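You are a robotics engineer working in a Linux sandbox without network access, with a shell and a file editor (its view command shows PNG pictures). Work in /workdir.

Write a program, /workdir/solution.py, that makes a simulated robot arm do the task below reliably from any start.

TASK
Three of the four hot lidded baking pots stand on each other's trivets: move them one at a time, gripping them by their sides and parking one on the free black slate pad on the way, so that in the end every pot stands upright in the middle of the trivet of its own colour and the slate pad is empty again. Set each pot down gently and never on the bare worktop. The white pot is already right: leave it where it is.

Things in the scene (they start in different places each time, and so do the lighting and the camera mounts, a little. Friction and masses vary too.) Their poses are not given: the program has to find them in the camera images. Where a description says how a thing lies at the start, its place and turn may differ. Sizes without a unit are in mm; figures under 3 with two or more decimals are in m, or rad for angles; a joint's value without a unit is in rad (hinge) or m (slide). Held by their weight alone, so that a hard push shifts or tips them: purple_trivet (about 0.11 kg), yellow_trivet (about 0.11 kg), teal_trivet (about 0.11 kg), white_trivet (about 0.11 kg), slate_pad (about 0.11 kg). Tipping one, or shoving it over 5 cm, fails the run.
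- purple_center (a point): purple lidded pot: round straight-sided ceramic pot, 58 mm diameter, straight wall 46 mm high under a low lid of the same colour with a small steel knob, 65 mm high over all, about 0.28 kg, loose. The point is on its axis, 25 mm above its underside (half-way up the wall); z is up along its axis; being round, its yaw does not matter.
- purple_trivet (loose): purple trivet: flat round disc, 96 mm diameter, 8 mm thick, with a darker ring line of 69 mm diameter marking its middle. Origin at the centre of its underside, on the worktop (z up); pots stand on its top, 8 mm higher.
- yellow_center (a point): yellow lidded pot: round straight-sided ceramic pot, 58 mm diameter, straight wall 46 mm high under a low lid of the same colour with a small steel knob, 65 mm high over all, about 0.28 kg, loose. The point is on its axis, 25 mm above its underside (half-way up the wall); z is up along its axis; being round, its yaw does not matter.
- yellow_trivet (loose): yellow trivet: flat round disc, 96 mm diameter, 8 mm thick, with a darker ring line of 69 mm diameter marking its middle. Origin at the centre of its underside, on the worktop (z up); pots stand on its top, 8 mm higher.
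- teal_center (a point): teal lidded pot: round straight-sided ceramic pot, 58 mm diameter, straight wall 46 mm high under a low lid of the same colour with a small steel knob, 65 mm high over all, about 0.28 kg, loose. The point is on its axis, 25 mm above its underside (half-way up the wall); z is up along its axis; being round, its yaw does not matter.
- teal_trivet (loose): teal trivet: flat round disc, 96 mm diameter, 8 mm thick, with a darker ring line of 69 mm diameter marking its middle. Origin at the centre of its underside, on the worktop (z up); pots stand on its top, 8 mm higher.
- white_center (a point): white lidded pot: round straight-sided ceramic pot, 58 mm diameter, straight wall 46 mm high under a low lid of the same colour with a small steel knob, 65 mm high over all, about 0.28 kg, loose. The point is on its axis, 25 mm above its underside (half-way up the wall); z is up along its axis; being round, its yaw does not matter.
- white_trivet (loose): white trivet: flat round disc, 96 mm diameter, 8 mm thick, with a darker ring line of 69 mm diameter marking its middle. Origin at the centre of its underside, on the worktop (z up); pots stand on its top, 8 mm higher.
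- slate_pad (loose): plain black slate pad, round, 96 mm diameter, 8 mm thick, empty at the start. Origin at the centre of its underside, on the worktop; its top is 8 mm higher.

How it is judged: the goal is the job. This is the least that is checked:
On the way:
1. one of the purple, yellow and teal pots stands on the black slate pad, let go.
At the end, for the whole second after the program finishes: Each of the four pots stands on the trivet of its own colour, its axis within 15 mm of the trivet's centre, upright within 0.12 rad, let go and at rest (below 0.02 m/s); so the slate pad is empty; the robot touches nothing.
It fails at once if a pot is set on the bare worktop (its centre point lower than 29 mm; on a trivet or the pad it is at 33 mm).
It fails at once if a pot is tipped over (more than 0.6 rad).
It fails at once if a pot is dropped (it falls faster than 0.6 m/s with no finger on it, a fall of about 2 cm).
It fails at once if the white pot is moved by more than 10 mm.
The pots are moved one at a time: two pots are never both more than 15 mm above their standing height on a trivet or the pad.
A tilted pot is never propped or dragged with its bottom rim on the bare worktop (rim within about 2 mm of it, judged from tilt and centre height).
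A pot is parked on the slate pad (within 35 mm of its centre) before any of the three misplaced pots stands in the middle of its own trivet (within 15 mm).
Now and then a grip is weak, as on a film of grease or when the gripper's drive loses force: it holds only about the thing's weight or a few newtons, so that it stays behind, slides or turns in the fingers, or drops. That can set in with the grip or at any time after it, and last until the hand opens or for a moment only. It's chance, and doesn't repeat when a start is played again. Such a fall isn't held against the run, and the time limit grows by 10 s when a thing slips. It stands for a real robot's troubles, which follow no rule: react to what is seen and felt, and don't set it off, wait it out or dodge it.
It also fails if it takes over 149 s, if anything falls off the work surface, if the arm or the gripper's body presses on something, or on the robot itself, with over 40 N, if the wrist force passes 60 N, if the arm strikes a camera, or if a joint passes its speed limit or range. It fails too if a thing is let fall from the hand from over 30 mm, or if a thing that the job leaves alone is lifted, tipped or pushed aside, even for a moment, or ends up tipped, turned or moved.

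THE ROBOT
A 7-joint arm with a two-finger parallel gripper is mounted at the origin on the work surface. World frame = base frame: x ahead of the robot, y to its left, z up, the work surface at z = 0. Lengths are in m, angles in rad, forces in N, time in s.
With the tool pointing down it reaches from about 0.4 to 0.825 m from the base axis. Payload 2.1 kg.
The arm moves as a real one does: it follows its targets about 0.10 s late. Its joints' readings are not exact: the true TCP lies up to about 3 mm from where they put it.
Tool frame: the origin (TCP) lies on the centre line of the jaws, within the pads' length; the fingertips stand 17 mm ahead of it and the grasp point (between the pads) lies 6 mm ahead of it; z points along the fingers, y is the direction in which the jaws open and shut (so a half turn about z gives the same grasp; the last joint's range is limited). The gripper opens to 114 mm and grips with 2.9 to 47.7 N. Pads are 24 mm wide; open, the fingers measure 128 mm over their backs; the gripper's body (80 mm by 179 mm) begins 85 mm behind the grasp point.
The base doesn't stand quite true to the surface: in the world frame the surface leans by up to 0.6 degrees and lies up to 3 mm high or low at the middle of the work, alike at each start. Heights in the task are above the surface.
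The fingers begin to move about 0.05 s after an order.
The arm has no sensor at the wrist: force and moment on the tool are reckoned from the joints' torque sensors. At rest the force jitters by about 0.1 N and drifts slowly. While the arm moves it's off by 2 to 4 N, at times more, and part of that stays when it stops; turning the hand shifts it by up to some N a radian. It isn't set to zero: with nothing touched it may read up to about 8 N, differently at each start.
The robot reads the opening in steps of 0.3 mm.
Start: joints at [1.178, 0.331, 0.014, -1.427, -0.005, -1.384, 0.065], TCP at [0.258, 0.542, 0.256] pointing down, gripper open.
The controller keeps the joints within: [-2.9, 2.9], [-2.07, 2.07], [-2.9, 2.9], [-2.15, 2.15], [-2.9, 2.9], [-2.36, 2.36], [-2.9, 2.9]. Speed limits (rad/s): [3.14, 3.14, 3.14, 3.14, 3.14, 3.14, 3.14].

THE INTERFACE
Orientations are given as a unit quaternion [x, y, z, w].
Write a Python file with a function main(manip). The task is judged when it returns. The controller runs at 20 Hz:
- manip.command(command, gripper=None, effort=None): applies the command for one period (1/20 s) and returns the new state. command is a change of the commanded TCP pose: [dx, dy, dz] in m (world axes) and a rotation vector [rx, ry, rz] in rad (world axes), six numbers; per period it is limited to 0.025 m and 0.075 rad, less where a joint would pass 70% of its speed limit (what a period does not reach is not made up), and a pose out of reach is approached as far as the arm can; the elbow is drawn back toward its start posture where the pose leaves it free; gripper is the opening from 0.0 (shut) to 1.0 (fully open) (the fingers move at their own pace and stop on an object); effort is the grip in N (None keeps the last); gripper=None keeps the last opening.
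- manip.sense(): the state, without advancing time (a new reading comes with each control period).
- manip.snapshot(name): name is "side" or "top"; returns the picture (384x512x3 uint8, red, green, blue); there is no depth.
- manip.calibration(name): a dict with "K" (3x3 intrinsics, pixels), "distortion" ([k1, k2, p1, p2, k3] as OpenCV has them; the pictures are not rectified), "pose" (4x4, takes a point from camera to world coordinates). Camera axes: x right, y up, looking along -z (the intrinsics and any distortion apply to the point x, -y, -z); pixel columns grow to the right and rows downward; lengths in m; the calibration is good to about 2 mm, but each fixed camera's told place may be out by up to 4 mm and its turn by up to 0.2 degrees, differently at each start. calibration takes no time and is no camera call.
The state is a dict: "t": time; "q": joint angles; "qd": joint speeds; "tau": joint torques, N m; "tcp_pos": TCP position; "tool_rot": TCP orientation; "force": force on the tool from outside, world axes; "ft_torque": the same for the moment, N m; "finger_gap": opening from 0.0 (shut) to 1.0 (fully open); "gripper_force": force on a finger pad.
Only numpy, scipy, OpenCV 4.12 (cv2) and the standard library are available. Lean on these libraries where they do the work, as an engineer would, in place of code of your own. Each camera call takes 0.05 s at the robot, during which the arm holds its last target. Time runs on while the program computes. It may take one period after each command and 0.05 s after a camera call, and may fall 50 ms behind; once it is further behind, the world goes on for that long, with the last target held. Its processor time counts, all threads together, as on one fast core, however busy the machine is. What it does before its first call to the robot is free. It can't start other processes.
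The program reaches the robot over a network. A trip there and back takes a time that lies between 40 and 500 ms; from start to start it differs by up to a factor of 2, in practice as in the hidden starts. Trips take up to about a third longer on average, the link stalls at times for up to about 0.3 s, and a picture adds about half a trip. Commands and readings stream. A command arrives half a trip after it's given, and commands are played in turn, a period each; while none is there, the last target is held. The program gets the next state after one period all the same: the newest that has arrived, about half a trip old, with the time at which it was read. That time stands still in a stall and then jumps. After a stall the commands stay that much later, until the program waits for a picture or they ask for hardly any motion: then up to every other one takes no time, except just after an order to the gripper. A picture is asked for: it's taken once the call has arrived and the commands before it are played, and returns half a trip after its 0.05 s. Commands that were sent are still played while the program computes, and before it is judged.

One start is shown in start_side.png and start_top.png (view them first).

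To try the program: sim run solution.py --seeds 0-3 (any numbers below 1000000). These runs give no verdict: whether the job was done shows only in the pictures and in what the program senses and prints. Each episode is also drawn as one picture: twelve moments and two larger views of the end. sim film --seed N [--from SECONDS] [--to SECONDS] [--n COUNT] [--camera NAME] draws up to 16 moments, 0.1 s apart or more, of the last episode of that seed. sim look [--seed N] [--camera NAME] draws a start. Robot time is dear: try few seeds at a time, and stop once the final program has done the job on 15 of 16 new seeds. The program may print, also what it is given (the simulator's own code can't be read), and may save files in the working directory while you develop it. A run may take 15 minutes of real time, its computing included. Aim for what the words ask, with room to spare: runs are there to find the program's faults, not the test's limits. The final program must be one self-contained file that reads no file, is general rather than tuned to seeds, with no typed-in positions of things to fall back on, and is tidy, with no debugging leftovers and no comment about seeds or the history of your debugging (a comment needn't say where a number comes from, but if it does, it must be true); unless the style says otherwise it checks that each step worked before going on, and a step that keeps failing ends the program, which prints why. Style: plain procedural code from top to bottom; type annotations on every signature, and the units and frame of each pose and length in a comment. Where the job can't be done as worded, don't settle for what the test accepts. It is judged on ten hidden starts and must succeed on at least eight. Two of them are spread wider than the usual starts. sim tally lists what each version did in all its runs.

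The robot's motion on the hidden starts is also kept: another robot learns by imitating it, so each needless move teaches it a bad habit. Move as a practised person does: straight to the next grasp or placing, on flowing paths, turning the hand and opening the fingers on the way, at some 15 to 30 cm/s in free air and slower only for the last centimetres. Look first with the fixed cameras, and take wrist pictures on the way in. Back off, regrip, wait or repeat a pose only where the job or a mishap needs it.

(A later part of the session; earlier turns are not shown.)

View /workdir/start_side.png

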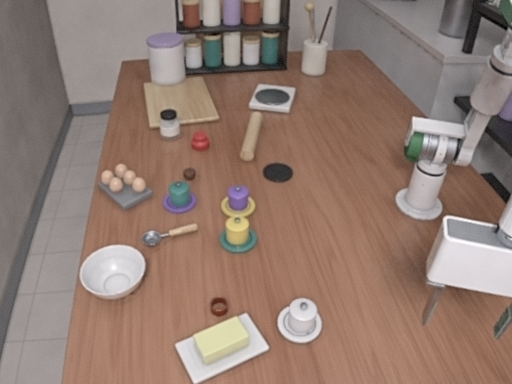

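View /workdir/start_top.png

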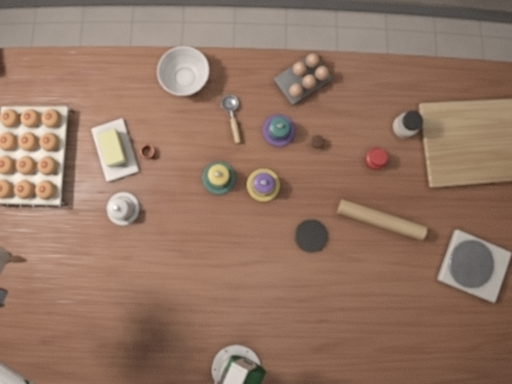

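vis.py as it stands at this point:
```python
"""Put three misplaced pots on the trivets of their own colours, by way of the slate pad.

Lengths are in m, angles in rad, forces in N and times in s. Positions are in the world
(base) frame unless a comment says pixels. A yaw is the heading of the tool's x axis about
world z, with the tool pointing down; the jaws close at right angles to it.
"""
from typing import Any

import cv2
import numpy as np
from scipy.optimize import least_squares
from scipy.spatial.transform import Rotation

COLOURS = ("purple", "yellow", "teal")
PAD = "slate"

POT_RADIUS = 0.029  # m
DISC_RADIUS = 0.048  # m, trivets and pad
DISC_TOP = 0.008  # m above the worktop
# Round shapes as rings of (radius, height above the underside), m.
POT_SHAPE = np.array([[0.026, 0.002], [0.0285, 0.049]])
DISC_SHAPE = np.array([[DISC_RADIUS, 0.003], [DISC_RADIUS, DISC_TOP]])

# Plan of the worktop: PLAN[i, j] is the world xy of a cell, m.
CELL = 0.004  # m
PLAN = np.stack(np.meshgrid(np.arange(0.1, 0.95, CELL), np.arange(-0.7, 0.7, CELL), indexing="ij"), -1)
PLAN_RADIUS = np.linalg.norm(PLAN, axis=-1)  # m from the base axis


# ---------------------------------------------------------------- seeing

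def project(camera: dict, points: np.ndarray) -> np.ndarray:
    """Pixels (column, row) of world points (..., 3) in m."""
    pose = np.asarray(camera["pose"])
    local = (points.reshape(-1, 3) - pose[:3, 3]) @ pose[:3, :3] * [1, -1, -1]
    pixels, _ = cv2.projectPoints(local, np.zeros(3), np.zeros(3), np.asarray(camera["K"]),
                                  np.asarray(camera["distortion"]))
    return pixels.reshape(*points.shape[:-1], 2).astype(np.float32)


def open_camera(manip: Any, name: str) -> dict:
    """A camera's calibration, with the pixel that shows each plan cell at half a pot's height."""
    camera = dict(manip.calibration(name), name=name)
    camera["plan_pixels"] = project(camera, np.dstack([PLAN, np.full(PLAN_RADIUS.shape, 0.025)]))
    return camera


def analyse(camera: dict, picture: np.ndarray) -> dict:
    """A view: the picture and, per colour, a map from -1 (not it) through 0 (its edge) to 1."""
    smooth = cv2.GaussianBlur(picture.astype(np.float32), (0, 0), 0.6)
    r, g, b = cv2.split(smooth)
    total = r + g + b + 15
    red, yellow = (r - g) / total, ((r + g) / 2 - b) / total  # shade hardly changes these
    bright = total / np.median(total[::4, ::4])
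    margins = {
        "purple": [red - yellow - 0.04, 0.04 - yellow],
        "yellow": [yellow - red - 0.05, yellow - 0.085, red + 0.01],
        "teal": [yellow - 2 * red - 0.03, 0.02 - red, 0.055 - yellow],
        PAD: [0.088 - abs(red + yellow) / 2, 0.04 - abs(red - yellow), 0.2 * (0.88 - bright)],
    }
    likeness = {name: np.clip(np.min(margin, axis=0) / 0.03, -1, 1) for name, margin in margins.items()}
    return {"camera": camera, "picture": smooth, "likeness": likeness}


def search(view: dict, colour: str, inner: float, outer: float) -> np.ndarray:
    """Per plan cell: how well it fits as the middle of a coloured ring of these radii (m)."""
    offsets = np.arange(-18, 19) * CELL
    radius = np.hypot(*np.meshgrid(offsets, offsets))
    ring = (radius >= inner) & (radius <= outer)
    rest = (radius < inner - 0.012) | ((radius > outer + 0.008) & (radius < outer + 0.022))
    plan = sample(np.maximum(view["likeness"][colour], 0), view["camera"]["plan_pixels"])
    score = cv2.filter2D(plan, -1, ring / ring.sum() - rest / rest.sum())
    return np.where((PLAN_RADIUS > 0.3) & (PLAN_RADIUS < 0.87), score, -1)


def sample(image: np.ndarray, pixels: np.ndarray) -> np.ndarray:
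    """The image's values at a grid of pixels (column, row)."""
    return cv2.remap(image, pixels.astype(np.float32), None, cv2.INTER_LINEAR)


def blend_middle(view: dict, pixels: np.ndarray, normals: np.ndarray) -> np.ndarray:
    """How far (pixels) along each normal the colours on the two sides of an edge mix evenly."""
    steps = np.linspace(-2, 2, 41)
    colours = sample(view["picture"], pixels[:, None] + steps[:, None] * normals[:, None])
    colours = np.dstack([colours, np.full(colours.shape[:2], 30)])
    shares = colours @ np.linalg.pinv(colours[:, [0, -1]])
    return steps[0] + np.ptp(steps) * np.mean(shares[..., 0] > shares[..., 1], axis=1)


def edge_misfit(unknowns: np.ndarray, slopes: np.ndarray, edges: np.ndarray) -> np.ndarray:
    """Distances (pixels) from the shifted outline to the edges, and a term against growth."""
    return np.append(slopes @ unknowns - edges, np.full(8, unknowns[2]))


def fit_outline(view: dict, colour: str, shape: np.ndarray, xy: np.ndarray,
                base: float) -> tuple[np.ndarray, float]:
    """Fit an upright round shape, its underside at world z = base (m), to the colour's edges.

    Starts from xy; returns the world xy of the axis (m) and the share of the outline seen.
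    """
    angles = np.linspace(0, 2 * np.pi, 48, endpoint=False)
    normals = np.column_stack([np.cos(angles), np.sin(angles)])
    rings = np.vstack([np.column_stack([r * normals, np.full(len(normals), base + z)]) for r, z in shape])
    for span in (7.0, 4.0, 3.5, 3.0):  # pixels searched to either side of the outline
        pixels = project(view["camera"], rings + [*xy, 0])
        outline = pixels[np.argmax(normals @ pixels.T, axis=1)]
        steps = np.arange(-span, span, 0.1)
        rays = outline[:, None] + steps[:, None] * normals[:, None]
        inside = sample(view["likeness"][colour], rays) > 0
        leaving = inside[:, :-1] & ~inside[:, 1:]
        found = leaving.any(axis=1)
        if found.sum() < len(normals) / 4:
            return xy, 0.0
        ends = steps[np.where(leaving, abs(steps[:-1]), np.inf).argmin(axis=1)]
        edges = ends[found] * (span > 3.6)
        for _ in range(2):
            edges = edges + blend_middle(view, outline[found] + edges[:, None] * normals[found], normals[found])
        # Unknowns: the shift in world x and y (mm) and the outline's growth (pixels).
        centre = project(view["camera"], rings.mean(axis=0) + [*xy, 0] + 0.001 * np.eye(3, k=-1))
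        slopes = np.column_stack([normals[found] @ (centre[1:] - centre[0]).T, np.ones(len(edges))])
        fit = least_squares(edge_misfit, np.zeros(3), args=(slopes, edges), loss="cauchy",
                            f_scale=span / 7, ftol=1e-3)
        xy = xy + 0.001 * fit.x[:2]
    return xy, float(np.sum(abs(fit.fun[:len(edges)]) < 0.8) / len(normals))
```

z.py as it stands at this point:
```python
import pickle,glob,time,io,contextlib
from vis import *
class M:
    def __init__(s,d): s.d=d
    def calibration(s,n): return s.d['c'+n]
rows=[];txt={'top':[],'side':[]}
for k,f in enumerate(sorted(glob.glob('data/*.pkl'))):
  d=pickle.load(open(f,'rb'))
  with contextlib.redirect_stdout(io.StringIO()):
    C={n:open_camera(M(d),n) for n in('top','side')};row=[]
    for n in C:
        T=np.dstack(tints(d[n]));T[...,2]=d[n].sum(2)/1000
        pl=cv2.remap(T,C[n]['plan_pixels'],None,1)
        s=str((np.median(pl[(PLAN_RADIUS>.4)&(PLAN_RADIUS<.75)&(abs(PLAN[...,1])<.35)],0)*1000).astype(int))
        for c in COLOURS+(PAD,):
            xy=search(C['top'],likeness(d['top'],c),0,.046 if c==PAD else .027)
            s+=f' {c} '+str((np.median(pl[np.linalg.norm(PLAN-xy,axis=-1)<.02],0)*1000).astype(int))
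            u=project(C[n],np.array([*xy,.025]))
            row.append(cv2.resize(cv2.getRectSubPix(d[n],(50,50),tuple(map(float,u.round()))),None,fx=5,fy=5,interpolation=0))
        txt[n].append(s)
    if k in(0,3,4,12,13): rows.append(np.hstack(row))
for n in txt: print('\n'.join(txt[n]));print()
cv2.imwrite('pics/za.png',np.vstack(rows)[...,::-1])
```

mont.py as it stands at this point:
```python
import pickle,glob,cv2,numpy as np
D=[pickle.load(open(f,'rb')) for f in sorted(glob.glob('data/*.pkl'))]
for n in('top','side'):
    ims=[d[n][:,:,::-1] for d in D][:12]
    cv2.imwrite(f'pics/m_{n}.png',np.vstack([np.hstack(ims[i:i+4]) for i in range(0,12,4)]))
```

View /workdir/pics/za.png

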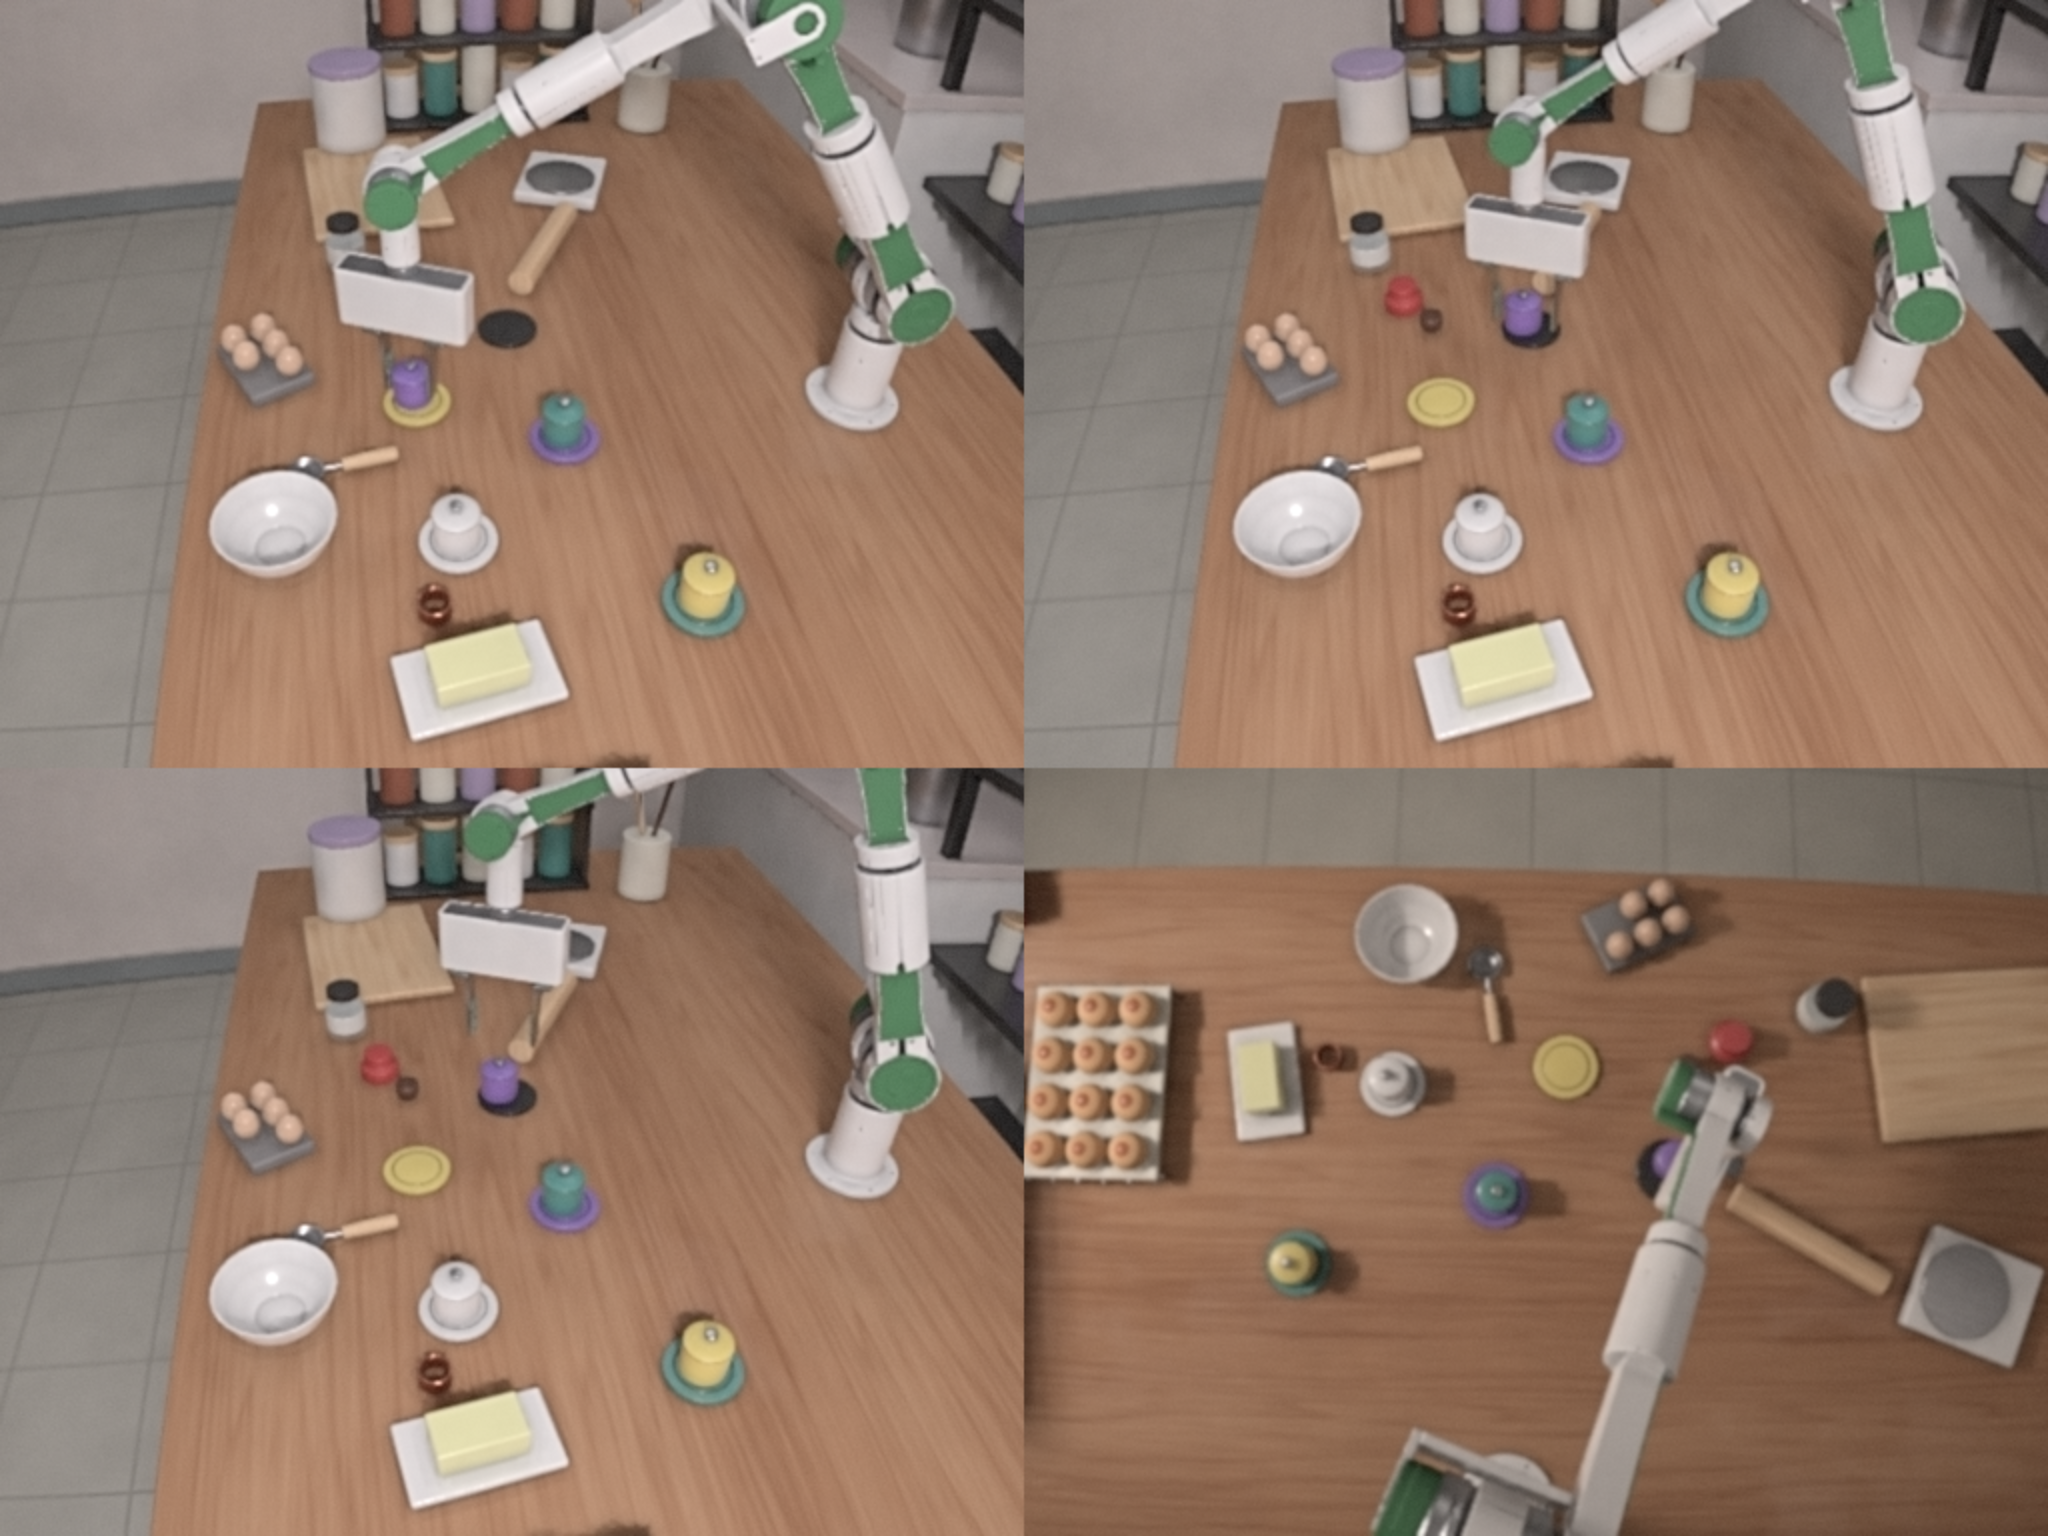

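```bash
cd /workdir; cat > solution.py <<'E'
"""Put three misplaced pots on the trivets of their own colours, by way of the slate pad.

Both fixed cameras map the worktop first. A side picture at each grip then shows where the
hand really is and whether the pots set down so far stand right. Pots are set down by feel.

Lengths are in m, angles in rad, forces in N and times in s. Positions are in the world
(base) frame unless a comment says pixels. A pose is the TCP's [x, y, z, yaw] with the tool
pointing down; yaw is the heading of the tool's x axis, and the jaws close across it.
"""
from typing import Any

import cv2
import numpy as np
from scipy import ndimage
from scipy.optimize import least_squares
from scipy.spatial.transform import Rotation

COLOURS = ("purple", "yellow", "teal")
PAD = "slate"

POT_RADIUS = 0.029  # m
DISC_RADIUS = 0.048  # m; a disc is a trivet or the pad
DISC_TOP = 0.008  # m above the worktop
# The coloured outlines as rings of (radius, height above the underside), m.
POT_SHAPE = np.array([[0.026, 0.002], [0.0285, 0.049]])
DISC_SHAPE = np.array([[DISC_RADIUS, 0.003], [DISC_RADIUS, DISC_TOP]])
ANGLES = np.linspace(0, 2 * np.pi, 48, endpoint=False)  # rad
CIRCLE = np.column_stack([np.cos(ANGLES), np.sin(ANGLES)])
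SEEN = 0.45  # share of an outline that has to show
SEEN_WELL = 0.65  # the same for a pot that has slipped
TRUST = {"top": np.array([0.5, 0.7]), "side": np.array([0.5, 0.3])}  # weights in world x and y

CELL = 0.004  # m
# Plan of the worktop: PLAN[i, j] is the world xy of a cell, m.
PLAN = np.stack(np.meshgrid(np.arange(0.1, 0.95, CELL), np.arange(-0.7, 0.7, CELL), indexing="ij"), -1)
PLAN_RADIUS = np.linalg.norm(PLAN, axis=-1)  # m from the base axis

PERIOD = 0.05  # s
SPEED = 0.28  # m/s across
LIFT_SPEED = 0.22  # m/s up and down
LANDING_SPEED = 0.04  # m/s over the last centimetre
FEELING_SPEED = 0.006  # m/s until the pot is felt to stand
TURN_SPEED = 0.9  # rad/s
NEAREST = 0.42  # m from the base axis that paths keep
GRIP_HEIGHT = 0.032  # m, TCP above the underside of a gripped pot
LOW_Z = 0.095  # m, world z of the TCP carrying a pot over clear worktop
HIGH_Z = 0.135  # m, world z of the TCP over pots and other things
LOOKOUT_Z = 0.2  # m, world z of the TCP when it stands aside for the cameras
CORNER = 0.03  # m of height over which a lift blends into the move across
FULL_GAP = 0.114  # m
OPEN_GAP = 0.094  # m
GRIP_FORCE = 12.0  # N
CENTRED = 0.010  # m from a disc's centre, beyond which a pot is placed again
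TRIES = 4


# ---------------------------------------------------------------- pictures

def project(camera: dict, points: np.ndarray) -> np.ndarray:
    """Pixels (column, row) of world points (..., 3) in m."""
    pose = np.asarray(camera["pose"])
    local = (points.reshape(-1, 3) - pose[:3, 3]) @ pose[:3, :3] * [1, -1, -1]
    pixels, _ = cv2.projectPoints(local, np.zeros(3), np.zeros(3), np.asarray(camera["K"]),
                                  np.asarray(camera["distortion"]))
    return pixels.reshape(*points.shape[:-1], 2)


def sample(image: np.ndarray, pixels: np.ndarray) -> np.ndarray:
    """The image's values at a grid of pixels (column, row)."""
    return cv2.remap(image, pixels.astype(np.float32), None, cv2.INTER_LINEAR)


def open_camera(manip: Any, name: str) -> dict:
    """A camera's calibration, with the pixel of each plan cell at half a pot's height."""
    camera = dict(manip.calibration(name), name=name)
    camera["plan_pixels"] = project(camera, np.dstack([PLAN, np.full(PLAN_RADIUS.shape, 0.025)]))
    return camera


def tints(picture: np.ndarray) -> tuple[np.ndarray, np.ndarray, np.ndarray]:
    """Per pixel: redness and yellowness, which shade hardly changes, and brightness."""
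    r, g, b = cv2.split(picture.astype(np.float32))
    total = r + g + b + 15
    return (r - g) / total, ((r + g) / 2 - b) / total, total


def look(manip: Any, camera: dict) -> dict:
    """Take a view: a picture and, per colour, a map from -1 (unlike it) to 1 (like it)."""
    picture = cv2.GaussianBlur(manip.snapshot(camera["name"]).astype(np.float32), (0, 0), 0.6)
    red, yellow, total = tints(picture)
    bright = total / np.median(total[::4, ::4])
    margins = {
        "purple": [red - yellow - 0.04, 0.04 - yellow],
        "yellow": [yellow - red - 0.05, yellow - 0.085, red + 0.01],
        "teal": [yellow - 2 * red - 0.03, 0.02 - red, 0.055 - yellow],
        PAD: [0.088 - abs(red + yellow) / 2, 0.04 - abs(red - yellow), 0.2 * (0.88 - bright)],
    }
    likeness = {name: np.clip(np.min(margin, axis=0) / 0.03, -1, 1) for name, margin in margins.items()}
    return {"camera": camera, "picture": picture, "likeness": likeness}


def distance_from(xy: np.ndarray) -> np.ndarray:
    """Per plan cell: its distance (m) from world xy (m)."""
    return np.linalg.norm(PLAN - xy, axis=-1)


def search(view: dict, colour: str, inner: float, outer: float, region: np.ndarray) -> np.ndarray:
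    """Rough world xy (m) of the best coloured ring of these radii (m) in a region of the plan."""
    offsets = np.arange(-18, 19) * CELL
    radius = np.hypot(*np.meshgrid(offsets, offsets))
    ring = (radius >= inner) & (radius <= outer)
    rest = (radius < inner - 0.012) | ((radius > outer + 0.008) & (radius < outer + 0.022))
    plan = sample(np.maximum(view["likeness"][colour], 0), view["camera"]["plan_pixels"])
    score = cv2.filter2D(plan, -1, ring / ring.sum() - rest / rest.sum())
    return PLAN[region][score[region].argmax()]


def outline(camera: dict, shape: np.ndarray, xy: np.ndarray, base: float) -> np.ndarray:
    """The outermost pixel in each CIRCLE direction of a shape standing at world xy, z = base (m)."""
    rings = [np.column_stack([xy + r * CIRCLE, np.full(len(CIRCLE), base + z)]) for r, z in shape]
    pixels = project(camera, np.vstack(rings))
    return pixels[np.argmax(CIRCLE @ pixels.T, axis=1)]


def blend_middle(view: dict, pixels: np.ndarray, normals: np.ndarray) -> np.ndarray:
    """How far (pixels) along each normal the colours on the two sides of an edge mix evenly."""
    steps = np.linspace(-2, 2, 41)
    colours = sample(view["picture"], pixels[:, None] + steps[:, None] * normals[:, None])
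    colours = np.dstack([colours, np.full(colours.shape[:2], 30)])  # lets brightness count a little
    shares = colours @ np.linalg.pinv(colours[:, [0, -1]])
    return steps[0] + np.ptp(steps) * np.mean(shares[..., 0] > shares[..., 1], axis=1)


def edge_misfit(unknowns: np.ndarray, slopes: np.ndarray, edges: np.ndarray) -> np.ndarray:
    """Distances (pixels) from the shifted outline to the edges, and terms against its growth."""
    return np.append(slopes @ unknowns - edges, np.full(8, unknowns[2]))


def fit_outline(view: dict, colour: str, shape: np.ndarray, xy: np.ndarray, base: float,
                backdrop: np.ndarray | None = None) -> tuple[np.ndarray, float]:
    """Fit a shape standing near world xy at z = base (m) to the colour's edges.

    backdrop is the outline (pixels) of a thing of the same colour, against which no edge shows.
    Returns the world xy of the axis (m) and the share of the expected edges that were seen.
    """
    camera = view["camera"]
    for span, coarse in ((7.0, True), (4.0, True), (3.5, False), (3.0, False)):  # span in pixels
        rim = outline(camera, shape, xy, base)
        steps = np.arange(-span, span, 0.1)
        inside = sample(view["likeness"][colour], rim[:, None] + steps[:, None] * CIRCLE[:, None]) > 0
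        leaving = inside[:, :-1] & ~inside[:, 1:]
        ends = steps[np.where(leaving, abs(steps[:-1]), np.inf).argmin(axis=1)]
        found = leaving.any(axis=1) & clear_of(backdrop, rim + ends[:, None] * CIRCLE)
        if found.sum() < 8:
            return xy, 0.0
        normals, edges = CIRCLE[found], ends[found] * coarse
        for _ in range(2):
            edges += blend_middle(view, rim[found] + edges[:, None] * normals, normals)
        # Unknowns: the shift in world x and y (mm) and the outline's growth (pixels).
        centre = project(camera, [*xy, base + shape[:, 1].mean()] + 0.001 * np.eye(3, k=-1))
        slopes = np.column_stack([normals @ (centre[1:] - centre[0]).T, np.ones(len(edges))])
        fit = least_squares(edge_misfit, np.zeros(3), args=(slopes, edges), loss="cauchy",
                            f_scale=span / 7, ftol=1e-3)
        xy = xy + 0.001 * fit.x[:2]
    expected = max(clear_of(backdrop, rim).sum(), len(CIRCLE) / 3)
    return xy, float(np.sum(abs(fit.fun[:len(edges)]) < 0.8) / expected)


def clear_of(rim: np.ndarray | None, pixels: np.ndarray) -> np.ndarray:
    """Which pixels lie clearly outside an outline (pixels); all of them if there is none."""
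    if rim is None:
        return np.ones(len(pixels), bool)
    return np.max(pixels @ CIRCLE.T - np.sum(rim * CIRCLE, axis=1), axis=1) > 1.5


# ---------------------------------------------------------------- the scene

def survey(views: list[dict]) -> dict:
    """Map the worktop from the top and side views at the start."""
    scene = {
        "cameras": {view["camera"]["name"]: view["camera"] for view in views},
        "discs": {},  # name: world xy, m
        "pots": {},  # colour: world xy, m
        "skews": {"top": [], "side": []},  # (world xy, where that camera saw it less xy), m
        "unchecked": set(),  # pots not seen since they were set down
    }
    in_reach = (PLAN_RADIUS > 0.33) & (PLAN_RADIUS < 0.86)
    for name in (*COLOURS, PAD):
        rough = search(views[0], name, 0.0 if name == PAD else 0.036, 0.046, in_reach)
        scene["discs"][name] = first_sight(scene, views, name, DISC_SHAPE, rough, 0.0)
    for colour in COLOURS:
        others = [distance_from(scene["discs"][name]) < 0.035 for name in COLOURS if name != colour]
        rough = search(views[0], colour, 0.0, 0.027, np.any(others, axis=0))
        scene["pots"][colour] = first_sight(scene, views, colour, POT_SHAPE, rough, DISC_TOP)
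    scene["to_things"], scene["to_dark"] = map_clutter(scene, views[0])
    return scene


def first_sight(scene: dict, views: list[dict], colour: str, shape: np.ndarray,
                xy: np.ndarray, base: float) -> np.ndarray:
    """World xy (m) of a shape standing near xy at z = base (m); notes how the cameras differ."""
    sights = {}
    for view in views:
        fitted, share = fit_outline(view, colour, shape, xy, base)
        if share >= SEEN:
            sights[view["camera"]["name"]] = xy = fitted
    if not sights:
        raise RuntimeError(f"the {colour} {'pot' if shape is POT_SHAPE else 'disc'} was not found")
    xy = fuse(sights)
    for name, sight in sights.items():
        scene["skews"][name].append((xy, sight - xy))
    return xy


def fuse(sights: dict) -> np.ndarray:
    """The weighted mean of the world xy (m) that the named cameras saw."""
    return np.average(list(sights.values()), axis=0, weights=[TRUST[name] for name in sights])


def skew(scene: dict, view: dict, xy: np.ndarray) -> np.ndarray:
    """How far (world xy, m) from their mapped places this view shows things near xy (m)."""
    places, skews = zip(*scene["skews"][view["camera"]["name"]])
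    return np.average(skews, axis=0, weights=1 / (np.sum((np.array(places) - xy) ** 2, axis=1) + 0.1 ** 2))


def map_clutter(scene: dict, top: dict) -> tuple[np.ndarray, np.ndarray]:
    """Per plan cell, the distances (m) to other things, and to dark patches that may be things."""
    camera = top["camera"]
    known = np.zeros(top["picture"].shape[:2], np.uint8)
    for group, shape, base in (("discs", DISC_SHAPE, 0.0), ("pots", POT_SHAPE, DISC_TOP)):
        for xy in scene[group].values():
            rim = outline(camera, shape, xy + skew(scene, top, xy), base) + 3 * CIRCLE
            cv2.fillConvexPoly(known, rim.round().astype(np.int32), 1)
    unknown = sample(known, camera["plan_pixels"]) == 0
    plan = sample(top["picture"], camera["plan_pixels"]).astype(np.uint8)
    red, yellow, total = tints(plan)
    wood_red, wood_yellow, wood_total = tints(cv2.medianBlur(plan, 75))
    things = (np.hypot(red - wood_red, yellow - wood_yellow) > 0.035) | (total > 1.2 * wood_total)
    dark = total < 0.72 * wood_total
    to_things, to_dark = (CELL * ndimage.distance_transform_edt(~ndimage.binary_opening(mask & unknown, np.ones((2, 2))))
                          for mask in (things, dark))
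    return to_things, to_dark


def plan_values(plan: np.ndarray, points: np.ndarray) -> np.ndarray:
    """A plan's values at world xy points (..., 2) in m."""
    return ndimage.map_coordinates(plan, np.moveaxis((points - PLAN[0, 0]) / CELL, -1, 0), order=1, mode="nearest")


def room_at(scene: dict, colour: str, points: np.ndarray) -> np.ndarray:
    """Distance (m) from world xy points (..., 2) in m to the nearest thing other than this pot."""
    pots = [np.linalg.norm(points - xy, axis=-1) - POT_RADIUS for name, xy in scene["pots"].items() if name != colour]
    return np.min([plan_values(scene["to_things"], points), *pots], axis=0)


def floor_at(scene: dict, xy: np.ndarray) -> float:
    """World z (m) of the underside of a pot at world xy (m): on a disc, astride its edge or off it."""
    nearest = min(np.linalg.norm(xy - disc) for disc in scene["discs"].values())
    return float(np.interp(nearest, [DISC_RADIUS, DISC_RADIUS + POT_RADIUS + 0.005], [DISC_TOP, 0.0]))


def recheck_disc(scene: dict, view: dict, name: str) -> None:
    """Update a disc's place if the view shows that it has shifted."""
    offset = skew(scene, view, scene["discs"][name])
    xy, share = fit_outline(view, name, DISC_SHAPE, scene["discs"][name] + offset, 0.0)
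    if share >= SEEN_WELL and np.linalg.norm(xy - offset - scene["discs"][name]) > 0.004:
        scene["discs"][name] = xy - offset


def sight_pot(scene: dict, view: dict, colour: str, xy: np.ndarray) -> tuple[np.ndarray, float]:
    """World xy (m) of an upright pot expected near xy (m), and the share of its outline seen."""
    trivet = scene["discs"][colour]
    backdrop = outline(view["camera"], DISC_SHAPE, trivet + skew(scene, view, trivet), 0.0)
    offset = skew(scene, view, xy)
    fitted, share = fit_outline(view, colour, POT_SHAPE, xy + offset, floor_at(scene, xy), backdrop)
    return fitted - offset, share


def check_placed(scene: dict, view: dict) -> None:
    """Measure those of the pots not seen since they were set down that this view shows."""
    for colour in sorted(scene["unchecked"]):
        recheck_disc(scene, view, colour)
        xy, share = sight_pot(scene, view, colour, scene["pots"][colour])
        if share >= SEEN_WELL:
            scene["pots"][colour] = xy
            scene["unchecked"].remove(colour)


def find_pot(scene: dict, views: list[dict], colour: str, near: np.ndarray) -> np.ndarray | None:
    """World xy (m) of a pot standing somewhere around near (m), or None if none shows upright."""
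    recheck_disc(scene, views[0], colour)
    trivet = scene["discs"][colour]
    region = (distance_from(near) < 0.2) & (distance_from(trivet) > 0.04)
    # On its own trivet the pot does not stand out, so several places there are tried as well.
    starts = [search(views[0], colour, 0.0, 0.027, region), trivet, *(trivet + 0.028 * CIRCLE[::8])]
    best, best_score = None, 0.0
    for xy in starts:
        sights, score = {}, 0.0
        for view in views:
            fitted, share = sight_pot(scene, view, colour, xy)
            if share >= SEEN_WELL:
                sights[view["camera"]["name"]] = xy = fitted
                score += share
        if "side" in sights and score > best_score:
            best, best_score = fuse(sights), score
    return best


def miss(scene: dict, colour: str, disc: str) -> float:
    """Distance (m) of a pot's axis from a disc's centre."""
    return float(np.linalg.norm(scene["pots"][colour] - scene["discs"][disc]))


# ---------------------------------------------------------------- planning

def plan_moves(scene: dict, hand: np.ndarray) -> list[tuple[str, str]]:
    """The four (pot, disc) moves with the shortest way from the hand at world xy (m)."""
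    guest = {min(COLOURS, key=lambda disc: miss(scene, colour, disc)): colour for colour in COLOURS}
    if len(guest) < len(COLOURS):
        raise RuntimeError("the pots do not stand on each other's trivets")
    host = {colour: disc for disc, colour in guest.items()}
    plans = []
    for first in COLOURS:
        second = host[first]
        third = host[second]
        moves = [(first, PAD), (second, second), (third, third), (first, first)]
        stops = [scene["discs"][name] for name in (second, PAD, third, second, first, third, PAD, first)]
        plans.append((np.linalg.norm(np.diff([hand, *stops], axis=0), axis=1).sum(), moves))
    return min(plans)[1]


def jaw_axis(yaw: float) -> np.ndarray:
    """The world xy direction in which the jaws close at this yaw (rad)."""
    return np.array([np.sin(yaw), -np.cos(yaw)])


def yaw_cost(scene: dict, colour: str, xy: np.ndarray, yaw: float) -> float:
    """How awkward it is to have the open fingers at this yaw (rad) round a pot at world xy (m)."""
    if abs(yaw - np.arctan2(xy[1], xy[0])) > 2.5:  # too near the end of the last joint's range
        return np.inf
    jaw, across = jaw_axis(yaw), jaw_axis(yaw + np.pi / 2)
    corners = np.array([xy + side * (OPEN_GAP / 2 + 0.007) * jaw + edge * across
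                        for side in (-1, 1) for edge in (-0.012, 0.0, 0.012)])
    crowded = max(0.0, 1 - room_at(scene, colour, corners).min() / 0.025)
    doubtful = max(0.0, 1 - plan_values(scene["to_dark"], corners).min() / 0.012)
    return 4 * crowded ** 2 + 0.6 * doubtful ** 2


def choose_yaws(scene: dict, colour: str, disc: str, yaw: float) -> tuple[float, float]:
    """Yaws (rad) to grip and to set down at: room for the fingers, little turning, pot in view."""
    pot = scene["pots"][colour]
    to_camera = np.asarray(scene["cameras"]["side"]["pose"])[:2, 3] - pot
    yaws = yaw + np.radians(np.arange(-100, 101, 5))
    grip = np.array([yaw_cost(scene, colour, pot, option) for option in yaws])
    grip += 0.2 * abs(yaws - yaw) + 0.5 * np.sin(yaws - np.arctan2(to_camera[1], to_camera[0])) ** 4
    place = np.array([yaw_cost(scene, colour, scene["discs"][disc], option) for option in yaws])
    cost = grip[:, None] + place + 0.6 * abs(yaws[:, None] - yaws)
    first, second = np.unravel_index(cost.argmin(), cost.shape)
    return float(yaws[first]), float(yaws[second])


def choose_route(scene: dict, start: np.ndarray, goal: np.ndarray,
                 carried: str | None) -> tuple[np.ndarray, float]:
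    """World xy points (m) from start to goal, and the TCP's world z (m) along them.

    The line bows only to stay within reach, or to take a carried pot past things, not over them.
    """
    along = np.linspace(0, 1, 60)[:, None]
    chord = goal - start
    nearest = min(NEAREST, np.linalg.norm(start), np.linalg.norm(goal)) - 0.001
    routes, costs = [], []
    for bow in np.linspace(-0.3, 0.3, 25):
        points = start + along * chord + 4 * along * (1 - along) * bow * np.array([-chord[1], chord[0]])
        room = room_at(scene, carried, points).min() if carried else np.inf
        height = LOW_Z if carried and room > POT_RADIUS + 0.028 else HIGH_Z
        length = np.linalg.norm(np.diff(points, axis=0), axis=1).sum() + height
        too_near = max(0.0, nearest - np.linalg.norm(points, axis=1).min())
        routes.append((points, height))
        costs.append(length + 0.05 * (room < POT_RADIUS + 0.008) + 100 * too_near)
    return routes[int(np.argmin(costs))]


def progress(duration: float, ease: int = 9) -> np.ndarray:
    """Share of a move done after each period: duration (s) at full speed, eased in and out."""
    speeds = np.convolve(np.ones(max(1, int(np.ceil(duration / PERIOD)))), np.hanning(ease + 2)[1:-1])
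    return np.cumsum(speeds) / speeds.sum()


def delayed(shares: np.ndarray, delay: int, count: int) -> np.ndarray:
    """A move's progress over count periods when it begins after delay periods."""
    return np.pad(shares, (delay, count - delay - len(shares)), constant_values=(0, 1))


def plan_path(scene: dict, start: np.ndarray, goal: np.ndarray, carried: str | None = None) -> np.ndarray:
    """One pose (world, m and rad) per period from start to goal: up, across and down in one flow."""
    points, height = choose_route(scene, start[:2], goal[:2], carried)
    marks = np.append(0, np.cumsum(np.linalg.norm(np.diff(points, axis=0), axis=1)))  # m along the route
    if marks[-1] < 0.03 and carried:
        height = goal[2] + 0.015
    rise, fall = max(height - start[2], 0.0), max(height - goal[2], 0.0)  # m
    last = min(fall, 0.01)  # m
    up = progress(rise / LIFT_SPEED)
    across = progress(max(marks[-1] / SPEED, abs(goal[3] - start[3]) / TURN_SPEED))
    down = progress((fall - last) / LIFT_SPEED)
    land = progress(last / LANDING_SPEED, ease=3)

    across_at = int(np.sum(rise * (1 - up) > CORNER)) if rise > CORNER else 4 * (rise > 0.005)
    down_at = across_at + max(len(across) - int(np.sum((fall - last) * down < CORNER)), 4)
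    land_at = down_at + len(down) - 5
    count = max(len(up), across_at + len(across), down_at + len(down), land_at + len(land))
    share = delayed(across, across_at, count)
    x, y = (np.interp(share * marks[-1], marks, column) for column in points.T)
    z = (start[2] + rise * delayed(up, 0, count) + (goal[2] + fall - start[2] - rise) * share
         - (fall - last) * delayed(down, down_at, count) - last * delayed(land, land_at, count))
    return np.column_stack([x, y, z, start[3] + (goal[3] - start[3]) * share])


# ---------------------------------------------------------------- the arm

def measured_pose(state: dict) -> np.ndarray:
    """The pose (world, m and rad) that the arm reports."""
    heading = Rotation.from_quat(state["tool_rot"]).apply([1, 0, 0])
    return np.append(state["tcp_pos"], np.arctan2(heading[1], heading[0]))


def finger_gap(arm: dict) -> float:
    """The newest reading of the gap between the fingers, m."""
    return arm["manip"].sense()["finger_gap"] * FULL_GAP


def step(arm: dict, pose: np.ndarray, gap: float | None = None) -> dict:
    """Command a pose (world, m and rad), and a finger gap (m) if given, for one period."""
    dx, dy, dz, turn = pose - arm["pose"]
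    arm["pose"] = pose.copy()
    opening = None if gap is None else gap / FULL_GAP
    return arm["manip"].command([dx, dy, dz, 0.0, 0.0, turn], gripper=opening, effort=GRIP_FORCE)


def set_fingers(arm: dict, gap: float, duration: float) -> None:
    """Order a finger gap (m) and hold still for duration (s) while the fingers move."""
    for _ in range(round(duration / PERIOD)):
        step(arm, arm["pose"], gap)


def travel(arm: dict, scene: dict, goal: np.ndarray) -> None:
    """Move the empty hand to a pose (world, m and rad), opening it on the way."""
    for pose in plan_path(scene, arm["pose"], goal):
        step(arm, pose, OPEN_GAP)


def raise_hand(arm: dict) -> None:
    """Lift the open hand straight up, clear of the pots."""
    start, rise = arm["pose"], max(HIGH_Z - arm["pose"][2], 0.0)
    for share in progress(rise / LIFT_SPEED):
        step(arm, start + [0, 0, rise * share, 0], OPEN_GAP)


def grip(arm: dict, scene: dict, colour: str, disc: str, yaw: float) -> bool:
    """Take hold of a pot that is to go on the disc, at this yaw (rad); True if it is held."""
    pot = scene["pots"][colour]
    if not 0.37 < np.linalg.norm(pot) < 0.84:
        raise RuntimeError(f"the {colour} pot is out of reach")
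    travel(arm, scene, np.array([*(pot - arm["error"]), floor_at(scene, pot) + GRIP_HEIGHT, yaw]))
    set_fingers(arm, 0.0, 0.4)
    view = look(arm["manip"], scene["cameras"]["side"])
    scene["unchecked"].discard(colour)
    check_placed(scene, view)
    recheck_disc(scene, view, disc)
    # The jaws have centred the pot between them, so it shows where the hand really is.
    xy, share = sight_pot(scene, view, colour, pot)
    if share >= SEEN and finger_gap(arm) < 2 * POT_RADIUS + 0.004:
        shift = jaw_axis(yaw) * np.clip((xy - pot) @ jaw_axis(yaw), -0.015, 0.015)
        arm["error"] = arm["error"] + shift
        scene["pots"][colour] = pot + shift
    for _ in range(20):
        if finger_gap(arm) < 2 * POT_RADIUS + 0.004:
            break
        step(arm, arm["pose"])
    return abs(finger_gap(arm) - 2 * POT_RADIUS) < 0.004


def carry(arm: dict, scene: dict, colour: str, disc: str, yaw: float) -> bool:
    """Carry the held pot to a disc and lower it until it stands, at this yaw (rad).

    Returns False, with the arm stopped, if the pot leaves the fingers on the way.
    """
    standing_z = DISC_TOP + GRIP_HEIGHT  # m, world z of the TCP
    goal = np.array([*(scene["discs"][disc] - arm["error"]), standing_z + 0.002, yaw])
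    path = plan_path(scene, arm["pose"], goal, colour)
    feeling = [goal - [0, 0, depth, 0] for depth in np.arange(0, 0.015, FEELING_SPEED * PERIOD)[1:]]
    forces = []  # N, world z
    for pose in [*path, *feeling]:
        stride = pose - arm["pose"]
        state = step(arm, pose)
        scene["pots"][colour] = state["tcp_pos"][:2] + arm["error"]
        if finger_gap(arm) < 2 * POT_RADIUS - 0.008:
            for pace in (0.8, 0.6, 0.4, 0.2):
                step(arm, arm["pose"] + pace * stride * [1, 1, stride[2] > 0, 1])
            return False
        forces.append(state["force"][2])
        arrived = np.linalg.norm(state["tcp_pos"][:2] - goal[:2]) < 0.005 and len(forces) > len(path) - 10
        threshold = 4.0 if state["tcp_pos"][2] < standing_z + 0.008 else 8.0  # N
        if arrived and forces[-1] - np.median(forces[-30:]) > threshold:
            step(arm, np.array([*pose[:2], min(state["tcp_pos"][2], pose[2] + 0.02), pose[3]]))
            break
    return True


def relocate(arm: dict, scene: dict, colour: str) -> None:
    """Stand aside so that both cameras see where a pot was last known, and find it there."""
    near = scene["pots"][colour]
    bearing = np.arctan2(near[1], near[0]) - 0.5  # rad, on the far side from the side camera
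    yaw = np.clip(arm["pose"][3], bearing - 2.4, bearing + 2.4)
    aside = np.array([0.5 * np.cos(bearing), 0.5 * np.sin(bearing), LOOKOUT_Z, yaw])
    for lookout in (aside, arm["home"]):
        travel(arm, scene, lookout)
        views = [look(arm["manip"], scene["cameras"][name]) for name in ("top", "side")]
        xy = find_pot(scene, views, colour, near)
        if xy is not None:
            scene["pots"][colour] = xy
            scene["unchecked"].discard(colour)
            check_placed(scene, views[1])
            return
    raise RuntimeError(f"the {colour} pot is not to be seen standing upright")


def recover(arm: dict, scene: dict, colour: str, source: np.ndarray) -> None:
    """Find a pot that the hand missed or lost after gripping at world xy source (m)."""
    raise_hand(arm)
    xy, share = sight_pot(scene, look(arm["manip"], scene["cameras"]["side"]), colour, source)
    if share >= SEEN_WELL:
        scene["pots"][colour] = xy
    else:
        relocate(arm, scene, colour)


def move_pot(arm: dict, scene: dict, colour: str, disc: str) -> None:
    """Stand a pot in the middle of a disc and let go, fetching it again if it slips."""
    for _ in range(TRIES):
        grip_yaw, place_yaw = choose_yaws(scene, colour, disc, arm["pose"][3])
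        held = grip(arm, scene, colour, disc, grip_yaw)
        source = scene["pots"][colour]
        if held and carry(arm, scene, colour, disc, place_yaw):
            set_fingers(arm, OPEN_GAP, 0.15)
            scene["unchecked"].add(colour)
            return
        print(f"The {colour} pot {'slipped' if held else 'was not gripped'}; looking for it.")
        set_fingers(arm, OPEN_GAP, 0.15)
        recover(arm, scene, colour, source)
        if miss(scene, colour, disc) < CENTRED:
            return
    raise RuntimeError(f"the {colour} pot could not be moved in {TRIES} tries")


def finish(arm: dict, scene: dict) -> None:
    """Draw the hand back, see that each pot is centred on its trivet and mend any that is not."""
    for _ in range(TRIES):
        raise_hand(arm)
        check_placed(scene, look(arm["manip"], scene["cameras"]["side"]))
        while scene["unchecked"]:
            relocate(arm, scene, min(scene["unchecked"]))
        worst, colour = max((miss(scene, colour, colour), colour) for colour in COLOURS)
        if worst < CENTRED:
            print(f"Done: every pot is seen within {1000 * worst:.0f} mm of its trivet's centre.")
            return
        move_pot(arm, scene, colour, colour)
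    raise RuntimeError("the pots keep ending up off centre")


def main(manip: Any) -> None:
    """Look, move the pots in turn and check the result."""
    cameras = [open_camera(manip, name) for name in ("top", "side")]
    manip.command(np.zeros(6))  # the arm settles on its commanded pose while the pictures are taken
    views = [look(manip, camera) for camera in cameras]
    try:
        scene = survey(views)
        home = measured_pose(manip.sense())
        arm = {
            "manip": manip,
            "home": home,  # start pose, world, m and rad
            "pose": home,  # commanded pose, world, m and rad
            "error": np.zeros(2),  # where the cameras see the hand less where it is sent, world xy, m
        }
        for colour, disc in plan_moves(scene, home[:2]):
            move_pot(arm, scene, colour, disc)
        finish(arm, scene)
    except RuntimeError as reason:
        print(f"Stopped: {reason}.")
E
cat > devtail.py <<'E'

# ---- development harness
import pickle as _pk
_main=main;_LOG=[];_PICS=[]
def _wrap(n,f):
    g=globals()[n]
    def w(*a,**k):
        r=g(*a,**k);f(r,*a);return r
    globals()[n]=w
_mm=lambda v:(np.asarray(v)*1e3).round(1)
_S={}
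_wrap('survey',lambda r,v:_S.update(scene=r,d0=dict(r['discs'])))
_wrap('sight_pot',lambda r,s,v,c,xy:print('  sight',v['camera']['name'],c,_mm(r[0]-xy),round(r[1],2)) if r[1]>0 else None)
_wrap('grip',lambda r,a,s,c,d,y:print('grip',c,r,'t%.1f'%a['manip'].sense()['t'],_mm(a['pose'][:2]),'yaw%.2f'%y,'err',_mm(a['error']),'trk',_mm(a['manip'].sense()['tcp_pos']-a['pose'][:3])))
_wrap('carry',lambda r,a,s,c,d,y:print('carry',d,r,'t%.1f'%a['manip'].sense()['t'],_mm(a['manip'].sense()['tcp_pos']),'yaw%.2f'%y))
_wrap('relocate',lambda r,a,s,c:print('RELOCATED',c,_mm(s['pots'][c])))
class _M:
    def __init__(s,m): s.m=m;s.sense=m.sense;s.calibration=m.calibration
    def snapshot(s,n):
        p=s.m.snapshot(n);_PICS.append((n,p));return p
    def command(s,c,gripper=None,effort=None):
        c,gripper,effort=_inject(c,gripper,effort)
        r=s.m.command(c,gripper,effort);_LOG.append((np.array(c),gripper,r));return r
def _inject(c,g,e): return c,g,e
def main(m):
    try: _main(_M(m))
    finally:
        k=int(m.calibration('top')['pose'][0,3]*1e6);print('id',k,'t',m.sense()['t'])
        s=_S['scene'];print('miss',[_mm(s['pots'][c]-s['discs'][c]).tolist() for c in COLOURS],'shift',[_mm(s['discs'][c]-_S['d0'][c]).tolist() for c in s['discs']])
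        _pk.dump(dict(log=_LOG,pics=_PICS,scene=s),open(f'runs/{k}.pkl','wb'))
E
mkdir -p runs
cat > tc.py <<'E'
import pickle,glob,time
from solution import *
class M:
    def __init__(s,d): s.d=d
    def calibration(s,n): return s.d['c'+n]
    def snapshot(s,n): return s.d[n]
ims=[]
for f in sorted(glob.glob('data/*.pkl'))[:12]:
    m=M(pickle.load(open(f,'rb')));V=[look(m,open_camera(m,n)) for n in('top','side')];s=survey(V)
    im=sample(V[0]['picture'],V[0]['camera']['plan_pixels']).astype(np.uint8)
    im[s['to_dark']==0,2]=200;im[s['to_things']==0,0]=255
    im=cv2.resize(im,None,fx=2,fy=2);px=lambda p:((p-PLAN[0,0])/CELL*2+.5)[...,::-1].round().astype(np.int32)
    yaw=1.13;o=[]
    for c,d in plan_moves(s,np.array([.258,.542])):
        a,yaw=choose_yaws(s,c,d,yaw);p=plan_path(s,np.array([*s['pots'][c],.04,a]),np.array([*s['discs'][d],.042,yaw]),c)
        cv2.polylines(im,[px(p[:,:2])],False,(0,255,0) if p[:,2].max()<.1 else (255,255,255))
        for xy,y in((s['pots'][c],a),(s['discs'][d],yaw)):
            for k in(-1,1): cv2.polylines(im,[px(np.array([xy+k*.054*jaw_axis(y)+e*jaw_axis(y+1.57) for e in(-.012,.012)]))],False,(0,255,255),2)
        s['pots'][c]=s['discs'][d];o+=[a,yaw]
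    print(np.round(o,2));ims.append(im[70:400,100:600])
cv2.imwrite('pics/za.png',np.vstack([np.hstack(ims[i:i+4]) for i in range(0,12,4)])[...,::-1])
print(np.c_[np.linalg.norm(p[:,:2]-p[0,:2],axis=1),p[:,2]].T.round(3))
E
python3 tc.py
```

View /workdir/pics/za.png

```text
[1.13 1.13 1.04 1.04 1.04 1.04 1.04 1.04]
[1.13 1.13 1.13 1.13 1.13 1.13 1.13 1.13]
[1.13 1.13 1.13 1.13 1.13 1.13 1.13 1.13]
[1.13 1.13 1.13 1.13 1.13 1.13 1.13 1.13]
[1.13 1.13 1.13 1.13 1.13 1.13 1.13 1.13]
[1.13 1.13 1.13 1.13 1.13 1.13 1.13 1.13]
[1.22 1.22 0.69 0.43 0.87 0.87 0.87 0.87]
[1.13 1.13 1.13 1.13 1.13 1.13 1.13 1.13]
[1.13 1.13 1.13 1.13 1.13 1.13 1.13 1.13]
[1.13 1.13 1.13 1.13 1.13 1.13 1.13 1.13]
[1.13 1.13 1.13 1.13 1.13 1.13 1.13 1.13]
[1.13 1.13 1.13 1.13 1.13 1.13 1.13 1.13]
[[0.    0.    0.    0.    0.    0.    0.    0.001 0.004 0.01  0.018 0.028
  0.04  0.053 0.066 0.08  0.093 0.106 0.12  0.133 0.146 0.16  0.173 0.186
  0.199 0.213 0.225 0.235 0.243 0.248 0.251 0.252 0.253 0.253 0.253 0.253
  0.253 0.253 0.253 0.253]
 [0.04  0.041 0.044 0.048 0.055 0.063 0.072 0.08  0.087 0.091 0.094 0.095
  0.095 0.095 0.095 0.095 0.095 0.095 0.095 0.095 0.095 0.095 0.095 0.095
  0.095 0.095 0.095 0.094 0.091 0.087 0.081 0.074 0.066 0.059 0.054 0.049
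  0.046 0.044 0.042 0.042]]
```

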